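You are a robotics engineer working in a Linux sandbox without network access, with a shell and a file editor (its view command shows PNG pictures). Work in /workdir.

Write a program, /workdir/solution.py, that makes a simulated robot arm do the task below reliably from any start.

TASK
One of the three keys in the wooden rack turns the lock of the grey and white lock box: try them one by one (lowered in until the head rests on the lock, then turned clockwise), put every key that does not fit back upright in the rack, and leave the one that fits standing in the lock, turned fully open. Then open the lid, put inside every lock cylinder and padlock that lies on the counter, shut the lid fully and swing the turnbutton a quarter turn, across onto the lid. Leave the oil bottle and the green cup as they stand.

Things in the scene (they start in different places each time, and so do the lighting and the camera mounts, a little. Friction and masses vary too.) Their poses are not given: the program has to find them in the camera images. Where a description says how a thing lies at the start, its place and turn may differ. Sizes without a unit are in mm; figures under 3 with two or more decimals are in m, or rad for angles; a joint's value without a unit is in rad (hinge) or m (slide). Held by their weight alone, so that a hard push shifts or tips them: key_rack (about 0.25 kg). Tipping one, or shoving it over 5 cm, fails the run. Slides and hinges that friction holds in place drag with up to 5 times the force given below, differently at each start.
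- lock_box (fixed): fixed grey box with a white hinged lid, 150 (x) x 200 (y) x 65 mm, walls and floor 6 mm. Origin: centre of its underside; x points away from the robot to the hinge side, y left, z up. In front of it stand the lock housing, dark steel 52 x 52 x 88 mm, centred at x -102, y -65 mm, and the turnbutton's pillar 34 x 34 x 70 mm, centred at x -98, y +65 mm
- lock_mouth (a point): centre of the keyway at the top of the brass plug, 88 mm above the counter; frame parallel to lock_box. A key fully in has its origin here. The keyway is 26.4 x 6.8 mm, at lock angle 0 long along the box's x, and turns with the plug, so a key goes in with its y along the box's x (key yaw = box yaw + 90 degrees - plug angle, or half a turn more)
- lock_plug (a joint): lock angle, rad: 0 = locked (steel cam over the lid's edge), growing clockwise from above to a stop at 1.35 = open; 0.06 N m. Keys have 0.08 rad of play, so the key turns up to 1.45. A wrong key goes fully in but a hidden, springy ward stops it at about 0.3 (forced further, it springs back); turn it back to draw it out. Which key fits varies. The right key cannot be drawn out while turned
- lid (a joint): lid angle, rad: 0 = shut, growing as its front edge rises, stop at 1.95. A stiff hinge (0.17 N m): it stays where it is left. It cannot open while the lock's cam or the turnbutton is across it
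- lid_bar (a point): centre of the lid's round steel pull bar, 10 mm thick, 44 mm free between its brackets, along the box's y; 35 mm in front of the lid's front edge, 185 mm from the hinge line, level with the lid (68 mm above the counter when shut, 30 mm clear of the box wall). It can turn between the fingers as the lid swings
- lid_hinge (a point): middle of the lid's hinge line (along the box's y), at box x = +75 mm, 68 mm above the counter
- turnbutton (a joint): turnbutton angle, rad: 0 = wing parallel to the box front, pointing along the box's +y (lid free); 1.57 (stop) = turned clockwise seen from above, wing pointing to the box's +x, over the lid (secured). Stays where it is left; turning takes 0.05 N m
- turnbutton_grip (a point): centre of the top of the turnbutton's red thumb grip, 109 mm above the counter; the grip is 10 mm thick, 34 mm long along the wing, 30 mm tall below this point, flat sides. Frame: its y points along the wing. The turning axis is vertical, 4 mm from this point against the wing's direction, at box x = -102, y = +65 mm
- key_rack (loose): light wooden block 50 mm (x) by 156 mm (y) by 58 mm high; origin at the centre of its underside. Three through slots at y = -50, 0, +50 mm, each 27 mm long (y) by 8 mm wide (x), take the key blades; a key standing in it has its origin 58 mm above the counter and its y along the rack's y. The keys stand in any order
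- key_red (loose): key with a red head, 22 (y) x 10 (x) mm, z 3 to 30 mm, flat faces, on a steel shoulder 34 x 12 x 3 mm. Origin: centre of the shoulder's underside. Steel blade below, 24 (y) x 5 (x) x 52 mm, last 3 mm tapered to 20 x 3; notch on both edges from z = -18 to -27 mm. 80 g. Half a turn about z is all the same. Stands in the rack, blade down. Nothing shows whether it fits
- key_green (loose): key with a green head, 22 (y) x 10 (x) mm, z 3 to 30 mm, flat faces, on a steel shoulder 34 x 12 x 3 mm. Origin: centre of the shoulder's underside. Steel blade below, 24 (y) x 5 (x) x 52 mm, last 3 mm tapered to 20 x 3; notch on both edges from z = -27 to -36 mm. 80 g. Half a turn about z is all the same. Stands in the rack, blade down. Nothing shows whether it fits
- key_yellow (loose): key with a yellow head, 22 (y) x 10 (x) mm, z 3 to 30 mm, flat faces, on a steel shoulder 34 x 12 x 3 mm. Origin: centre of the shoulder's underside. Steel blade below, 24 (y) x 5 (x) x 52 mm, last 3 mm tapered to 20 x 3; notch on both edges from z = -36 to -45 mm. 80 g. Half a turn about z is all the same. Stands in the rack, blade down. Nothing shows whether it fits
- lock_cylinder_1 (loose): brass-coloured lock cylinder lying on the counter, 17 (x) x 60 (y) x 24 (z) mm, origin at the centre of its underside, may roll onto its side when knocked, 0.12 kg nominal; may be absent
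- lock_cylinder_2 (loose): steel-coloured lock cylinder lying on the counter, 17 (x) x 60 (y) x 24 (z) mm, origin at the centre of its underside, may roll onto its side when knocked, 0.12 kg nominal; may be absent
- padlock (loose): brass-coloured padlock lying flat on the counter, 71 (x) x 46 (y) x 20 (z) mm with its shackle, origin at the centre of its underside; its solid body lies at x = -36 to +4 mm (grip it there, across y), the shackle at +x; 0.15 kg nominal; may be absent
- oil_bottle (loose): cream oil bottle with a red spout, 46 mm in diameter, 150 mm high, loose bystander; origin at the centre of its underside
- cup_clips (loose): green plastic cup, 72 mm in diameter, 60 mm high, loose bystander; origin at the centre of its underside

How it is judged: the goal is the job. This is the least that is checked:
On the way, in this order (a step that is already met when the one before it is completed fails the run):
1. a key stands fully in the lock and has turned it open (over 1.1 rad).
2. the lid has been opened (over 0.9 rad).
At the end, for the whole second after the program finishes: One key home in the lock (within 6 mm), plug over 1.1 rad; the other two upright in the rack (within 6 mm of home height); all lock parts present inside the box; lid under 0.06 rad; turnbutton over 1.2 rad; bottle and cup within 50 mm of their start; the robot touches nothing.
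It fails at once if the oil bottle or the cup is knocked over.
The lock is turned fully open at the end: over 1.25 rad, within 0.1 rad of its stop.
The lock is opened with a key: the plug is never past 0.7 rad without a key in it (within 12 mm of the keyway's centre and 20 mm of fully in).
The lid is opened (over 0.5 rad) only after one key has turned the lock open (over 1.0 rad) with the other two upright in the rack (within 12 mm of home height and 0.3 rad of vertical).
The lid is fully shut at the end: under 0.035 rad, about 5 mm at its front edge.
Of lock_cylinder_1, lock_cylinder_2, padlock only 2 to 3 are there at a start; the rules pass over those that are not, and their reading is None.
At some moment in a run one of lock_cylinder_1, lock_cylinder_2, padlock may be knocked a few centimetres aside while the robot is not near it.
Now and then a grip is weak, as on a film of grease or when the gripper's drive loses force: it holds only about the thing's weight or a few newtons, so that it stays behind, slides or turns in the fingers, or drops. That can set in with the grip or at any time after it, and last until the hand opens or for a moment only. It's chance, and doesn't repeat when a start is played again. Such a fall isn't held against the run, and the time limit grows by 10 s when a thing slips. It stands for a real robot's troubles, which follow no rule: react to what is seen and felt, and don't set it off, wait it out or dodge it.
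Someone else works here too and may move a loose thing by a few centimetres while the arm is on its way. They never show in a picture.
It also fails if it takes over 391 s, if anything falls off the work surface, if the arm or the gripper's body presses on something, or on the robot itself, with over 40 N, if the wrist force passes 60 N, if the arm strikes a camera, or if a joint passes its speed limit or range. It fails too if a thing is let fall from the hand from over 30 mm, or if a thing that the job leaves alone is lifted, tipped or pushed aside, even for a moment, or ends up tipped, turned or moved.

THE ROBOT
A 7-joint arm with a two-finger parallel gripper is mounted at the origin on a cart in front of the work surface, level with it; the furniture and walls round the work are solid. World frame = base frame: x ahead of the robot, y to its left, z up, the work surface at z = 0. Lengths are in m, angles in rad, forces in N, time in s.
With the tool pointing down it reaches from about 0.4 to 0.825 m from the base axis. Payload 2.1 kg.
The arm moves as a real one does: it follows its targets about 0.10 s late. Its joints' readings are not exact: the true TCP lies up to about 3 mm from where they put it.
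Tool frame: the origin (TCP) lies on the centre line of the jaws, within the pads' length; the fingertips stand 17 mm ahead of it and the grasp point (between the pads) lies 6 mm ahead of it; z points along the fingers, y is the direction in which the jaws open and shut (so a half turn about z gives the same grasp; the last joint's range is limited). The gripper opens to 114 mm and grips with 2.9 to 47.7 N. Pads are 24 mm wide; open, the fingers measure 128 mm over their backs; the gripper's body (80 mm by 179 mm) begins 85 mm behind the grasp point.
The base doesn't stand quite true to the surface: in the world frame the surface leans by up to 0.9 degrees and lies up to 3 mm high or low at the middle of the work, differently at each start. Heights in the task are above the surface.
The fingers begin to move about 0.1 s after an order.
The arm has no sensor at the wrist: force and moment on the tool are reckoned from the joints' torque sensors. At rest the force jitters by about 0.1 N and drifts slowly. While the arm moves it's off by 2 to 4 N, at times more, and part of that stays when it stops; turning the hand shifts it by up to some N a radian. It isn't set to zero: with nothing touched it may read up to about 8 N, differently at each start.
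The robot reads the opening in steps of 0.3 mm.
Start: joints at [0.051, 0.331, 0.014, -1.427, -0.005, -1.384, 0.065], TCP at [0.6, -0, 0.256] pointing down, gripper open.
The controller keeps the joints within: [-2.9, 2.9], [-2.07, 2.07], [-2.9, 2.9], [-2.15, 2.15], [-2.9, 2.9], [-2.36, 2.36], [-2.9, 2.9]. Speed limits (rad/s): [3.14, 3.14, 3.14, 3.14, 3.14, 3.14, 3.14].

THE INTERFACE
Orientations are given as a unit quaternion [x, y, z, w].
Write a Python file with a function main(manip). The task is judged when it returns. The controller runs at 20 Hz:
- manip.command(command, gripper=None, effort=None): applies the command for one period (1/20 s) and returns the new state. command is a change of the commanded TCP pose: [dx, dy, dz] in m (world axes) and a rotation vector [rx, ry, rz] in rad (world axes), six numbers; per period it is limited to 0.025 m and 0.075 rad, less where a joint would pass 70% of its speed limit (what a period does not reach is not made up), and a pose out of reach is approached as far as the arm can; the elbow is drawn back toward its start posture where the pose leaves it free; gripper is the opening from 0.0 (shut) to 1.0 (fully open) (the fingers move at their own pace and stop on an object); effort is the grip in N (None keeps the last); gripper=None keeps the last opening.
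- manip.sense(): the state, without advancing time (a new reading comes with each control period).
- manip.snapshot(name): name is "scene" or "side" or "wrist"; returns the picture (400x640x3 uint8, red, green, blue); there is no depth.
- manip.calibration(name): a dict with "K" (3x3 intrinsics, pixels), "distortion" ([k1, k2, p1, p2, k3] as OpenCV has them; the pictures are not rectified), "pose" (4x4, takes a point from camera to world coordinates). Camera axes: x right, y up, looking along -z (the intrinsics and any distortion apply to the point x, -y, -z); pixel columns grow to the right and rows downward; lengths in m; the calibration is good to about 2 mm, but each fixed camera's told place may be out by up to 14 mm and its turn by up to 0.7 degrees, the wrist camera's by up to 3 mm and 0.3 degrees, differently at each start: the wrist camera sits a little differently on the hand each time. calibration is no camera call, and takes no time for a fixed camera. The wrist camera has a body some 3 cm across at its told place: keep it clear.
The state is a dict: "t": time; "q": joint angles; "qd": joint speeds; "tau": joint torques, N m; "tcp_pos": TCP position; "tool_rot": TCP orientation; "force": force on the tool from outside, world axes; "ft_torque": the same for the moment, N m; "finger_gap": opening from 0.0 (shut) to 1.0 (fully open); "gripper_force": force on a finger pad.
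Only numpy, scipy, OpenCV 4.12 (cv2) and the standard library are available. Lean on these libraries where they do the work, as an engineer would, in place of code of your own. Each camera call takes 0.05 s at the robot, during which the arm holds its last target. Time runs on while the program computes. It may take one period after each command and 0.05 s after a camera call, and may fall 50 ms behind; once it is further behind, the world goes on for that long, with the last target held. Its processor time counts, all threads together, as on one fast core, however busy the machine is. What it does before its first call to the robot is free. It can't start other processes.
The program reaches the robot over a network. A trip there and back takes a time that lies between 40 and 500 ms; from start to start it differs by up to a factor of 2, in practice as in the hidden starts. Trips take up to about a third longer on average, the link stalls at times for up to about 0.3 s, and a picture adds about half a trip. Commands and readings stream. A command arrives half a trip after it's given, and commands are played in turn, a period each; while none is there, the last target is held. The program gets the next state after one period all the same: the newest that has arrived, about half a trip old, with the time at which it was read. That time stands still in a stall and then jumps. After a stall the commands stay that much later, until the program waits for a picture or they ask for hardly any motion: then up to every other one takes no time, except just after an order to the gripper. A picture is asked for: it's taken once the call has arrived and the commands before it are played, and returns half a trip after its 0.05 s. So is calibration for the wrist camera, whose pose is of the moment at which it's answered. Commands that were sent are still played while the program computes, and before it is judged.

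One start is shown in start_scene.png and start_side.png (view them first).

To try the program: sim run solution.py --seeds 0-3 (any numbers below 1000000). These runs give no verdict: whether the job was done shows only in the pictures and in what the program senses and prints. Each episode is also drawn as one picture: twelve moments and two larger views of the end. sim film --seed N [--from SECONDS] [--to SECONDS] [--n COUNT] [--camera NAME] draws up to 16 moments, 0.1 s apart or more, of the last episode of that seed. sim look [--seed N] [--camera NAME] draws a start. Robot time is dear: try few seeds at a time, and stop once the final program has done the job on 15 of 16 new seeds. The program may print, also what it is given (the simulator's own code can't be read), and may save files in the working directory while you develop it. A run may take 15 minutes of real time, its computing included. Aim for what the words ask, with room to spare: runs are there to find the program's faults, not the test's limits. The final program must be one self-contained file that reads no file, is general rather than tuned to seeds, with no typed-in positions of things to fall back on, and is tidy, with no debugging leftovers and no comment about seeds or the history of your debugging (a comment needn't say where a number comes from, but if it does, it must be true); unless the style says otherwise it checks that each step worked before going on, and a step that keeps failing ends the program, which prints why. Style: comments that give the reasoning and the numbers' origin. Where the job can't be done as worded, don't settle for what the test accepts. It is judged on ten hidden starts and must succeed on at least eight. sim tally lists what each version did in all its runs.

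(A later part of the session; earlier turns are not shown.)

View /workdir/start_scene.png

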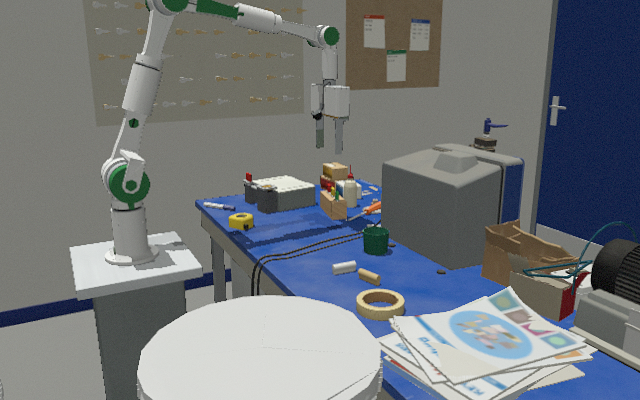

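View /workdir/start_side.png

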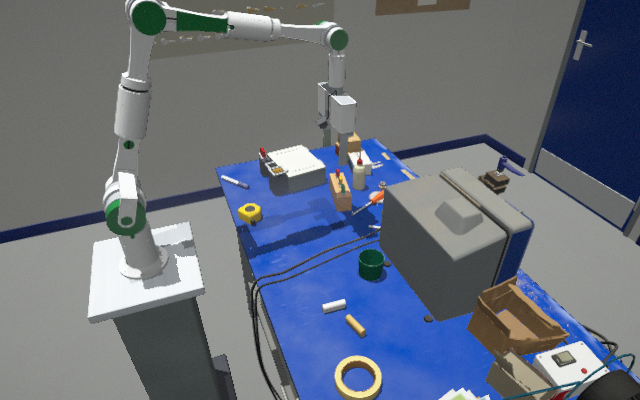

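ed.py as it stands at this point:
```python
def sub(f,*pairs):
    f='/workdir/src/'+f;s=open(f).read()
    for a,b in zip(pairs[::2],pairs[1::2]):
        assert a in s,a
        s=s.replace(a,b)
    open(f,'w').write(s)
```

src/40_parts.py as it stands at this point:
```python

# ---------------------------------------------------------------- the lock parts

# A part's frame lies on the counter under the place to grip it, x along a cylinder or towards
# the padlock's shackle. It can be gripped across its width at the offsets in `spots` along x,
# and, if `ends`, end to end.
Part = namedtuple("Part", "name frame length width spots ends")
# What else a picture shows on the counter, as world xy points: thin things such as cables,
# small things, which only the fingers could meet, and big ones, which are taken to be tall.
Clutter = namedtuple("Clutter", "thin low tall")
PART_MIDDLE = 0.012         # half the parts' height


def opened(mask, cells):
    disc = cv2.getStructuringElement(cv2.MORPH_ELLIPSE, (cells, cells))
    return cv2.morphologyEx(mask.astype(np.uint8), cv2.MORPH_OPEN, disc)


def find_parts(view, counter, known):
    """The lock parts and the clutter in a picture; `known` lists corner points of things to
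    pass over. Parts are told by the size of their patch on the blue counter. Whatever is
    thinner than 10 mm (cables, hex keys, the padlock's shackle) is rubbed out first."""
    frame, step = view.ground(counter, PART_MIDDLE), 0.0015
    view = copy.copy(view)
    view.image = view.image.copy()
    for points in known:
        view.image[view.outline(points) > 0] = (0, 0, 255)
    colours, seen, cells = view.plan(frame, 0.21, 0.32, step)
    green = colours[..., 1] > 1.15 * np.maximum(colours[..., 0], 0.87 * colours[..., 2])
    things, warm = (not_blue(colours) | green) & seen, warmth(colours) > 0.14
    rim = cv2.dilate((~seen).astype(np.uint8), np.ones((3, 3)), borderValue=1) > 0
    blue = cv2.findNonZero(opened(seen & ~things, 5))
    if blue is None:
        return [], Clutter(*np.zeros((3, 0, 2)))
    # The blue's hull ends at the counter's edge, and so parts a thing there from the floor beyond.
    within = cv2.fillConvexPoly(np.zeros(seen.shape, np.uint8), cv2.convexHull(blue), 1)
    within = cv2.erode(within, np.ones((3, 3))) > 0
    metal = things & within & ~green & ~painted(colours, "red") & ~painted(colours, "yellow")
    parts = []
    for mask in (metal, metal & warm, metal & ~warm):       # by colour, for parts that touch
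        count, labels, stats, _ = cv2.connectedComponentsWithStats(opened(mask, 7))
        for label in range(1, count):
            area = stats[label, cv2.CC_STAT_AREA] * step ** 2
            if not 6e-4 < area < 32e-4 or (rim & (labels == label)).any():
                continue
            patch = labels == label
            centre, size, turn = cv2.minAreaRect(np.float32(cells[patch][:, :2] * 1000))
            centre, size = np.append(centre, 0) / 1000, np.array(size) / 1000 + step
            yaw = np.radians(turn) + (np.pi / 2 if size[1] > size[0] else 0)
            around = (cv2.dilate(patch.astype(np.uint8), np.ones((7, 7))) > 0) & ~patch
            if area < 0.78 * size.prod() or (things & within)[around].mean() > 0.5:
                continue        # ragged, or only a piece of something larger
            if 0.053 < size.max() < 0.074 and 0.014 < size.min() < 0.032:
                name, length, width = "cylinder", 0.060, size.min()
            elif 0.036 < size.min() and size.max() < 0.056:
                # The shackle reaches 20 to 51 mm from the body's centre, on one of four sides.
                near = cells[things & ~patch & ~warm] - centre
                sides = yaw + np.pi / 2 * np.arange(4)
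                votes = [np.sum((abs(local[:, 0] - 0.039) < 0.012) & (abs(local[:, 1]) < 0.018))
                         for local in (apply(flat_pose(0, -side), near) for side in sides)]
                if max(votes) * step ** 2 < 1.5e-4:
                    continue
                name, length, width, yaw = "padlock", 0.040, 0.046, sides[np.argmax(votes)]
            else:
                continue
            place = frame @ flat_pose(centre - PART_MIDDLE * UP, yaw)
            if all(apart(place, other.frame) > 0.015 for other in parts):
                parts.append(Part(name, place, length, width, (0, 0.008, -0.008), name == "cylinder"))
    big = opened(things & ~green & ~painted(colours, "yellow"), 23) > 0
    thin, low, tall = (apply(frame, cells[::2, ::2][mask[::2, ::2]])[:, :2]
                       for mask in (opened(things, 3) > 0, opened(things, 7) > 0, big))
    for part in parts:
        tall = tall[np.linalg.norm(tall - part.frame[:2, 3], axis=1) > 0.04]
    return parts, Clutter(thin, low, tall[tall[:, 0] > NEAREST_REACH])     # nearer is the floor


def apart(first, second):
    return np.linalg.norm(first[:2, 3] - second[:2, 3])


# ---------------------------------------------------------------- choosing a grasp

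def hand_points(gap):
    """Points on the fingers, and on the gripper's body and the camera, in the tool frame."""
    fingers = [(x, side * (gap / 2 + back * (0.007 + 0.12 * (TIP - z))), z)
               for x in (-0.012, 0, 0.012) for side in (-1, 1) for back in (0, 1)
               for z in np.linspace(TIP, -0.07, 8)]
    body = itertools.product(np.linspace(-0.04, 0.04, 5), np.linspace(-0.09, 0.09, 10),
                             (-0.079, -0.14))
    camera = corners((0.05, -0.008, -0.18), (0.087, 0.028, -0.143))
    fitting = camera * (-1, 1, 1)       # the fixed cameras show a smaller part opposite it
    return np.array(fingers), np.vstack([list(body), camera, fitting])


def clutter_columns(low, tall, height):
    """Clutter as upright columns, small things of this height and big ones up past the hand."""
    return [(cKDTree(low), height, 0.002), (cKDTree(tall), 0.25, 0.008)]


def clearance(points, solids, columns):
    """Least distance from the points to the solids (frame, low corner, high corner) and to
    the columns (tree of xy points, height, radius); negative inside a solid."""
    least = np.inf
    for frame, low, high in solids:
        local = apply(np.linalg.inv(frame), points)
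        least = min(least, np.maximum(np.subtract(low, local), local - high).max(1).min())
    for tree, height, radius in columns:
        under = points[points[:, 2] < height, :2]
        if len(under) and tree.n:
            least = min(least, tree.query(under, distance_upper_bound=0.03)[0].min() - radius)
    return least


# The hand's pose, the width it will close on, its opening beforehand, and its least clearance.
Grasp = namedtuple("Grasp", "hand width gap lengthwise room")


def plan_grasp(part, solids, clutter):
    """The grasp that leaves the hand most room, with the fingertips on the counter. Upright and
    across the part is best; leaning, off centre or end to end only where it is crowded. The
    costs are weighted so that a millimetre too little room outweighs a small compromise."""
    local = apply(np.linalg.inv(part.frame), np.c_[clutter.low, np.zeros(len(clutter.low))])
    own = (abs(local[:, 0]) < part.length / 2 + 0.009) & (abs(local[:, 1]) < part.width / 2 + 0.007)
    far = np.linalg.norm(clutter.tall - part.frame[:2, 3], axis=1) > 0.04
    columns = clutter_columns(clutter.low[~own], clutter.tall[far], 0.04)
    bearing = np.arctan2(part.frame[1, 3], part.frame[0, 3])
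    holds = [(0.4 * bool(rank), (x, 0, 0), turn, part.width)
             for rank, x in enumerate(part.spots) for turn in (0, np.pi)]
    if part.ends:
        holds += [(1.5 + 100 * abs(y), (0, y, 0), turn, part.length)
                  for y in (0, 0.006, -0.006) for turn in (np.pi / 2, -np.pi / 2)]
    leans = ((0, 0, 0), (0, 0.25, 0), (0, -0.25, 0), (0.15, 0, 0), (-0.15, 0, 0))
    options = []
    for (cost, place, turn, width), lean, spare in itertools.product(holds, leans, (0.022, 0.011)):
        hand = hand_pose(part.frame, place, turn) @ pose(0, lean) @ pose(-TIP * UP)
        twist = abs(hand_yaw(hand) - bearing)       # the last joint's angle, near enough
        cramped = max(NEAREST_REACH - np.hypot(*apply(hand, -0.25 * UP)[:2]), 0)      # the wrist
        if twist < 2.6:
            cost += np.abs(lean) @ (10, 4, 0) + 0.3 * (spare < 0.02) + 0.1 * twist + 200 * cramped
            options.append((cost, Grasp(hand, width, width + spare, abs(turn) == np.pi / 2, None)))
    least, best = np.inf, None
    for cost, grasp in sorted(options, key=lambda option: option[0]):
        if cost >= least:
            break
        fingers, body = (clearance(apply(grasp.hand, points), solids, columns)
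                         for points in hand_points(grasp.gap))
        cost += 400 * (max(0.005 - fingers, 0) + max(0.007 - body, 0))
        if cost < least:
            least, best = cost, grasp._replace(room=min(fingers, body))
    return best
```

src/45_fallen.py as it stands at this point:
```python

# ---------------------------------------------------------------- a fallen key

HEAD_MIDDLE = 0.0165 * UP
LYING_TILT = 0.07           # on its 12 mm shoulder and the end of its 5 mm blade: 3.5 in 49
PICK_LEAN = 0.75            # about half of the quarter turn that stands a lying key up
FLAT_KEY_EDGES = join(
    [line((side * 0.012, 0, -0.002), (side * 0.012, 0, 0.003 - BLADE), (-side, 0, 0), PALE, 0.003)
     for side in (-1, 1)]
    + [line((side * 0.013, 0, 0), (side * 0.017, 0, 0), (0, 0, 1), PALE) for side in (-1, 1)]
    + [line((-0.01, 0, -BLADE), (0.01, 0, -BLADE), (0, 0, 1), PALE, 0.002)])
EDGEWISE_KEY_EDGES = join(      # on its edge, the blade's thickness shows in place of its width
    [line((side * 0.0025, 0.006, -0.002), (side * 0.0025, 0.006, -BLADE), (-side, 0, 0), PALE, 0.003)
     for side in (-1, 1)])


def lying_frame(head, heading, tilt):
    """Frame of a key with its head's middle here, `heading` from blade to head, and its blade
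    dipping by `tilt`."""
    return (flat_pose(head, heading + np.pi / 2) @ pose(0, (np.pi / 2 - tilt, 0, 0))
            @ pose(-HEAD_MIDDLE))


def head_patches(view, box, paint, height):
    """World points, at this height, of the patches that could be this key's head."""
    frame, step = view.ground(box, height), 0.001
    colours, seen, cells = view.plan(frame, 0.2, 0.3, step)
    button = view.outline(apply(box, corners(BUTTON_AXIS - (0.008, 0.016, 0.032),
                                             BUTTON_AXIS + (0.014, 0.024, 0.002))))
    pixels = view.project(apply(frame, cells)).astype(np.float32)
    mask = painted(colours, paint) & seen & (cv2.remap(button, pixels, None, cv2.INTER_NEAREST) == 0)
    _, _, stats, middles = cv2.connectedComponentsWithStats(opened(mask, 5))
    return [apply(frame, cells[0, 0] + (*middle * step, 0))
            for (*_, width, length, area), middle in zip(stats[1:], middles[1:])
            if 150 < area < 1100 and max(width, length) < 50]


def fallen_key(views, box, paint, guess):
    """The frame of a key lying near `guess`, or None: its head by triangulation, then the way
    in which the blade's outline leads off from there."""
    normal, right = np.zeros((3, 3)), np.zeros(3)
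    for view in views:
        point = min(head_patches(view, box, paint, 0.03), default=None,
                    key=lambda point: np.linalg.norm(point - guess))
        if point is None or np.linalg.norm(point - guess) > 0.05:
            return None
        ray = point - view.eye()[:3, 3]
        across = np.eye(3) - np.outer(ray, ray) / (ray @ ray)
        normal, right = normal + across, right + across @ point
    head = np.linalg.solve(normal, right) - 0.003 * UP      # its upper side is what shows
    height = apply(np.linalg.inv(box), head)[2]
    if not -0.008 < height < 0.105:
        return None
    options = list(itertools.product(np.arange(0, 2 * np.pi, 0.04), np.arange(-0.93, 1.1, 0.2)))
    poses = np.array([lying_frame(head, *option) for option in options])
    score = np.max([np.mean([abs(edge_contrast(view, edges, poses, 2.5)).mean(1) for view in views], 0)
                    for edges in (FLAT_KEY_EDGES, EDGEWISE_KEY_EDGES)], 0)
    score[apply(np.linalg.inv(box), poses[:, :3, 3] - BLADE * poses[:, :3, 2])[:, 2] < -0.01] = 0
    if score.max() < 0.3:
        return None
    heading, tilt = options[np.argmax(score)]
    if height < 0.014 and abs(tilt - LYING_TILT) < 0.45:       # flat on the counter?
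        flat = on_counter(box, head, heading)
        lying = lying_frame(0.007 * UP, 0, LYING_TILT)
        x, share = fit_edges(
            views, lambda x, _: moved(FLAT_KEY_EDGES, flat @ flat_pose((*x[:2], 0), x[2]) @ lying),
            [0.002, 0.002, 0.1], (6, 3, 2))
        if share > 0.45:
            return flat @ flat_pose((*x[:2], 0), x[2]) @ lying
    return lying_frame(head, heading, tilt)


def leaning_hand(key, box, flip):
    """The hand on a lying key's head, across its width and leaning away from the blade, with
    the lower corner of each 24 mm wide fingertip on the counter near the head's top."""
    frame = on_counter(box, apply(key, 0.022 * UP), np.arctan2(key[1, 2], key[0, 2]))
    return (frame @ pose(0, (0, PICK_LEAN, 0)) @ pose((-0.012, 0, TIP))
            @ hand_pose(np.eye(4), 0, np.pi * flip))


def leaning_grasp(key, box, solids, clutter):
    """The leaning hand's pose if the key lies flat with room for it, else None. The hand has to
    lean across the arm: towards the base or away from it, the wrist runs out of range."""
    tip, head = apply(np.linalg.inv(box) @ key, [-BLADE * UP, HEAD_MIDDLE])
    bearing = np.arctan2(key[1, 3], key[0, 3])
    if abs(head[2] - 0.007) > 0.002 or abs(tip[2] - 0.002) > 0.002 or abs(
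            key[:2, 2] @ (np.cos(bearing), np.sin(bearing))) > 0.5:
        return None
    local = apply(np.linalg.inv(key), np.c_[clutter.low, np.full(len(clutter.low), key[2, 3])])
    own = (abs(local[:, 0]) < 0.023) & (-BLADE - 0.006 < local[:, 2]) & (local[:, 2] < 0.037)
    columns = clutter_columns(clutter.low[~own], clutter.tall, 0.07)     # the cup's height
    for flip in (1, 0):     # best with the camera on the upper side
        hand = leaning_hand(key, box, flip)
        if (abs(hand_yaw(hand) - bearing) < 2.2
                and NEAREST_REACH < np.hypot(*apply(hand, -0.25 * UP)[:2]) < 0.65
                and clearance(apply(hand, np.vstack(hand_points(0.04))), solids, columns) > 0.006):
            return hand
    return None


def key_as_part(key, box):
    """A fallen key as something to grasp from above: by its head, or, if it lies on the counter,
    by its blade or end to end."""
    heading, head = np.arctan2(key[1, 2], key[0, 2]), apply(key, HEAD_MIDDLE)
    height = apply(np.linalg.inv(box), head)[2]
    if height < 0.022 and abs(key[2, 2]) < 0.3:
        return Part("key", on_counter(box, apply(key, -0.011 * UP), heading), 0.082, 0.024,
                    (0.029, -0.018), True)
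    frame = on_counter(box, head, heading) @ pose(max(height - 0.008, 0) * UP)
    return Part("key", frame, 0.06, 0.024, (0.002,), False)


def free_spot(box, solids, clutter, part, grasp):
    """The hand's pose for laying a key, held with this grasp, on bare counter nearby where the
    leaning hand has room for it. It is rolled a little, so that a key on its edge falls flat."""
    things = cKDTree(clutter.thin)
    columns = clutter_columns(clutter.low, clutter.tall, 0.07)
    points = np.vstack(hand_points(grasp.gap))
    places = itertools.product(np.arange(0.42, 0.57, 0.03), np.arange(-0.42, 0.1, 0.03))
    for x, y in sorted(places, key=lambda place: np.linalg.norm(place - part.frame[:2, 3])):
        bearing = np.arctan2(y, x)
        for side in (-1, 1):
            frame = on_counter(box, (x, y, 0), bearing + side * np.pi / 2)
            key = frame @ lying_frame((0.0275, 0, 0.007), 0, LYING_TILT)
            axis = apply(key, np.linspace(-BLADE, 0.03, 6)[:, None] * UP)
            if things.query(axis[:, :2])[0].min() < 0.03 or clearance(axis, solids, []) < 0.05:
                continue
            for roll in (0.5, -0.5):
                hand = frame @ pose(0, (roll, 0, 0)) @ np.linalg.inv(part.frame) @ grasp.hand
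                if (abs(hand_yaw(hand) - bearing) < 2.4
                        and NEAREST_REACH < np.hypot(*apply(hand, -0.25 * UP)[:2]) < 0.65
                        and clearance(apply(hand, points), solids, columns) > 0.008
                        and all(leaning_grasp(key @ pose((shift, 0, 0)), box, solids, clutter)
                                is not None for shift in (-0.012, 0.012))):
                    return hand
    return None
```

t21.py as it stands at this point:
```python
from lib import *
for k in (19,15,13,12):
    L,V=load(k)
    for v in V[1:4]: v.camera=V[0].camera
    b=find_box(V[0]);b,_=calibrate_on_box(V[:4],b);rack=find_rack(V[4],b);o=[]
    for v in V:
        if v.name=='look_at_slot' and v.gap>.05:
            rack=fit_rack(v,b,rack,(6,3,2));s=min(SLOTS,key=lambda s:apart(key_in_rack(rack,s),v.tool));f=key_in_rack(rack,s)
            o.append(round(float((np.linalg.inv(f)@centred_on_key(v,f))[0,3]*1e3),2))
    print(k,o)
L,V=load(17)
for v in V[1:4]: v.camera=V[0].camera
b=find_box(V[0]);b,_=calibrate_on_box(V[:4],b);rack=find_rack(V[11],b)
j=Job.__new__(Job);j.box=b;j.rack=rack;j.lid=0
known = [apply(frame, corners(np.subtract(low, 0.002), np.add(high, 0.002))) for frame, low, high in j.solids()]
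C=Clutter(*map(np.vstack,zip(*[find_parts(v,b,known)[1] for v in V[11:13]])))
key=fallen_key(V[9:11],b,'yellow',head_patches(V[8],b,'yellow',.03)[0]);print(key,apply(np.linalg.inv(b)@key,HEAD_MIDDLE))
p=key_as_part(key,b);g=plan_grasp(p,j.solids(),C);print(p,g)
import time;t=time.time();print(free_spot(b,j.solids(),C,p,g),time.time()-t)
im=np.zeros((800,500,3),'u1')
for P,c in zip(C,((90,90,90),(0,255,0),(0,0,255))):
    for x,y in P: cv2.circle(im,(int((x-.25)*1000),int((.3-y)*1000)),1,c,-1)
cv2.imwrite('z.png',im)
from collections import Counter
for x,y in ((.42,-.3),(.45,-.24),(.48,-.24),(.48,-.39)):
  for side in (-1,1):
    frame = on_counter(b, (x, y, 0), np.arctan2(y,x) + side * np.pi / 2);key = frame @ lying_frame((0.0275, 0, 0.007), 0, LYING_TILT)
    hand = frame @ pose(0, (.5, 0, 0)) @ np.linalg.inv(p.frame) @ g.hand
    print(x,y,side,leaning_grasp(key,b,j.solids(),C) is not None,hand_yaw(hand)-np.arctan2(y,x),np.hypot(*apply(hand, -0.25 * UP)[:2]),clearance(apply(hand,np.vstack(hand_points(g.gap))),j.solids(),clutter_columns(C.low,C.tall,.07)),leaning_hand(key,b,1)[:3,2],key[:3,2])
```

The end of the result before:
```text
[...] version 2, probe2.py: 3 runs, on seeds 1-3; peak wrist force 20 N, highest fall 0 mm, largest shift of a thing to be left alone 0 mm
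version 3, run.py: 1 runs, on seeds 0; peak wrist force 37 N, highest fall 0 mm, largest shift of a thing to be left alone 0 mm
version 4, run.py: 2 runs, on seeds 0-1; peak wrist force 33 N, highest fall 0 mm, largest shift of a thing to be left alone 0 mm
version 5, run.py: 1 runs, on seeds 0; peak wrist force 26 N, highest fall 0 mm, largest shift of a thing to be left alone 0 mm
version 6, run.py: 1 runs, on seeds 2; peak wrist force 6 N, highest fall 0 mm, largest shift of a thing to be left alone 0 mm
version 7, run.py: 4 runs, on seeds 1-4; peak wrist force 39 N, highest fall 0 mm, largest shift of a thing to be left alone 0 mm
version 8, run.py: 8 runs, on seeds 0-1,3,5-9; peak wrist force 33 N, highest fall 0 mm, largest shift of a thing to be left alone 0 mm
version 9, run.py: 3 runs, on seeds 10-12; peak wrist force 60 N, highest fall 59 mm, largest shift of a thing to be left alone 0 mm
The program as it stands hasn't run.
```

```bash
cd /workdir && cat > e1.py <<'EOF'
from ed import sub
sub('40_parts.py','''# small things, which only the fingers could meet, and big ones, which are taken to be tall.
Clutter = namedtuple("Clutter", "thin low tall")''','''# small things, which only the fingers could meet, the green cup, and other big things, which are
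# taken to be tall.
Clutter = namedtuple("Clutter", "thin low cup tall")''',
'Clutter(*np.zeros((3, 0, 2)))','Clutter(*np.zeros((4, 0, 2)))',
'''    thin, low, tall = (apply(frame, cells[::2, ::2][mask[::2, ::2]])[:, :2]
                       for mask in (opened(things, 3) > 0, opened(things, 7) > 0, big))''',
'''    thin, low, cup, tall = (apply(frame, cells[::2, ::2][mask[::2, ::2] > 0])[:, :2] for mask in
                            (opened(things, 3), opened(things, 7), opened(things & green, 23), big))''',
'''23) > 0
''','''23)
''',
'return parts, Clutter(thin, low, tall[tall[:, 0] > NEAREST_REACH])     # nearer is the floor',
'return parts, Clutter(thin, low, cup, tall[tall[:, 0] > NEAREST_REACH])    # nearer is floor',
'''def clutter_columns(low, tall, height):
    """Clutter as upright columns, small things of this height and big ones up past the hand."""
    return [(cKDTree(low), height, 0.002), (cKDTree(tall), 0.25, 0.008)]''',
'''def clutter_columns(clutter):
    """Clutter as upright columns: (tree of xy points, height, radius)."""
    return [(cKDTree(clutter.low), 0.04, 0.002), (cKDTree(clutter.cup), 0.068, 0.002),
            (cKDTree(clutter.tall), 0.25, 0.008)]''',
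'''the columns (tree of xy points, height, radius); negative''','''the columns; negative''',
'clutter_columns(clutter.low[~own], clutter.tall[far], 0.04)','clutter_columns(clutter._replace(low=clutter.low[~own], tall=clutter.tall[far]))')
sub('45_fallen.py',"clutter_columns(clutter.low[~own], clutter.tall, 0.07)     # the cup's height","clutter_columns(clutter._replace(low=clutter.low[~own]))",
'clutter_columns(clutter.low, clutter.tall, 0.07)','clutter_columns(clutter)')
EOF
python3 e1.py; sed -i 's/clutter_columns(C.low,C.tall,.07)/clutter_columns(C)/; s/(0,255,0),(0,0,255))/(0,255,0),(255,255,0),(0,0,255))/' t21.py; python3 t21.py
```

View /workdir/z.png

```text
19 [0.38, 1.39, 1.43, 1.81]
15 [0.18, 1.24, -0.45, 0.18, -0.26]
13 [0.25, 0.9, -0.34, 0.06, -0.22]
12 [-0.27, 0.66, -0.48, 0.41, 0.06]
[[ 0.9884 -0.0197 -0.1505  0.4856]
 [-0.1518 -0.1281 -0.9801  0.0119]
 [ 0.      0.9916 -0.1296  0.0168]
 [ 0.      0.      0.      1.    ]] [-0.0514 -0.2853  0.0197]
Part(name='key', frame=array([[-0.1518,  0.9884, -0.0012,  0.4872],
       [-0.9884, -0.1518,  0.0046,  0.0226],
       [ 0.0043,  0.0018,  1.    , -0.0052],
       [ 0.    ,  0.    ,  0.    ,  1.    ]]), length=0.082, width=0.024, spots=(0.029, -0.018), ends=True) Grasp(hand=array([[ 0.9884, -0.1518,  0.0012,  0.4813],
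       [-0.1518, -0.9884, -0.0046,  0.0236],
       [ 0.0018,  0.0043, -1.    ,  0.0118],
       [ 0.    ,  0.    ,  0.    ,  1.    ]]), width=0.082, gap=0.10400000000000001, lengthwise=True, room=np.float64(0.005329606620052406))
[[ 0.8693 -0.1414 -0.4736  0.4228]
 [-0.1263 -0.9899  0.0638 -0.0603]
 [-0.4778  0.0044 -0.8784  0.0129]
 [ 0.      0.      0.      1.    ]] 0.009826183319091797
0.42 -0.3 -1 False -9.723107799897157e-06 0.38204825874737874 0.0019239337079671147 [ 0.3972  0.5512 -0.7338] [-0.5799 -0.8114  0.073 ]
0.42 -0.3 1 True 3.141582930481993 0.6485904980166796 0.02249653464363434 [-0.3952 -0.5581 -0.7296] [0.5797 0.8121 0.0669]
0.45 -0.24 -1 False -9.778549918126878e-06 0.37600647518022345 -0.00039285646008444387 [ 0.3218  0.598  -0.7341] [-0.4695 -0.8799  0.0734]
0.45 -0.24 1 True 3.1415828750398753 0.6425490110437474 0.007695431113001751 [-0.3198 -0.6049 -0.7293] [0.4694 0.8805 0.0665]
0.48 -0.24 -1 True -9.74402847447875e-06 0.40268372733897234 0.01127014888517649 [ 0.3058  0.6063 -0.7341] [-0.4462 -0.8919  0.0735]
0.48 -0.24 1 True 3.141582909561319 0.6692263615198333 -0.0006575652615990215 [-0.3039 -0.6131 -0.7292] [0.446  0.8925 0.0664]
0.48 -0.39 -1 False -9.565306103631599e-06 0.48433126386165304 0.20061958717226597 [ 0.4308  0.5256 -0.7336] [-0.6291 -0.7739  0.0727]
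0.48 -0.39 1 False 3.1415830882836895 0.7508734310376082 0.26491062690542627 [-0.4289 -0.5325 -0.7298] [0.629  0.7745 0.0671]
```

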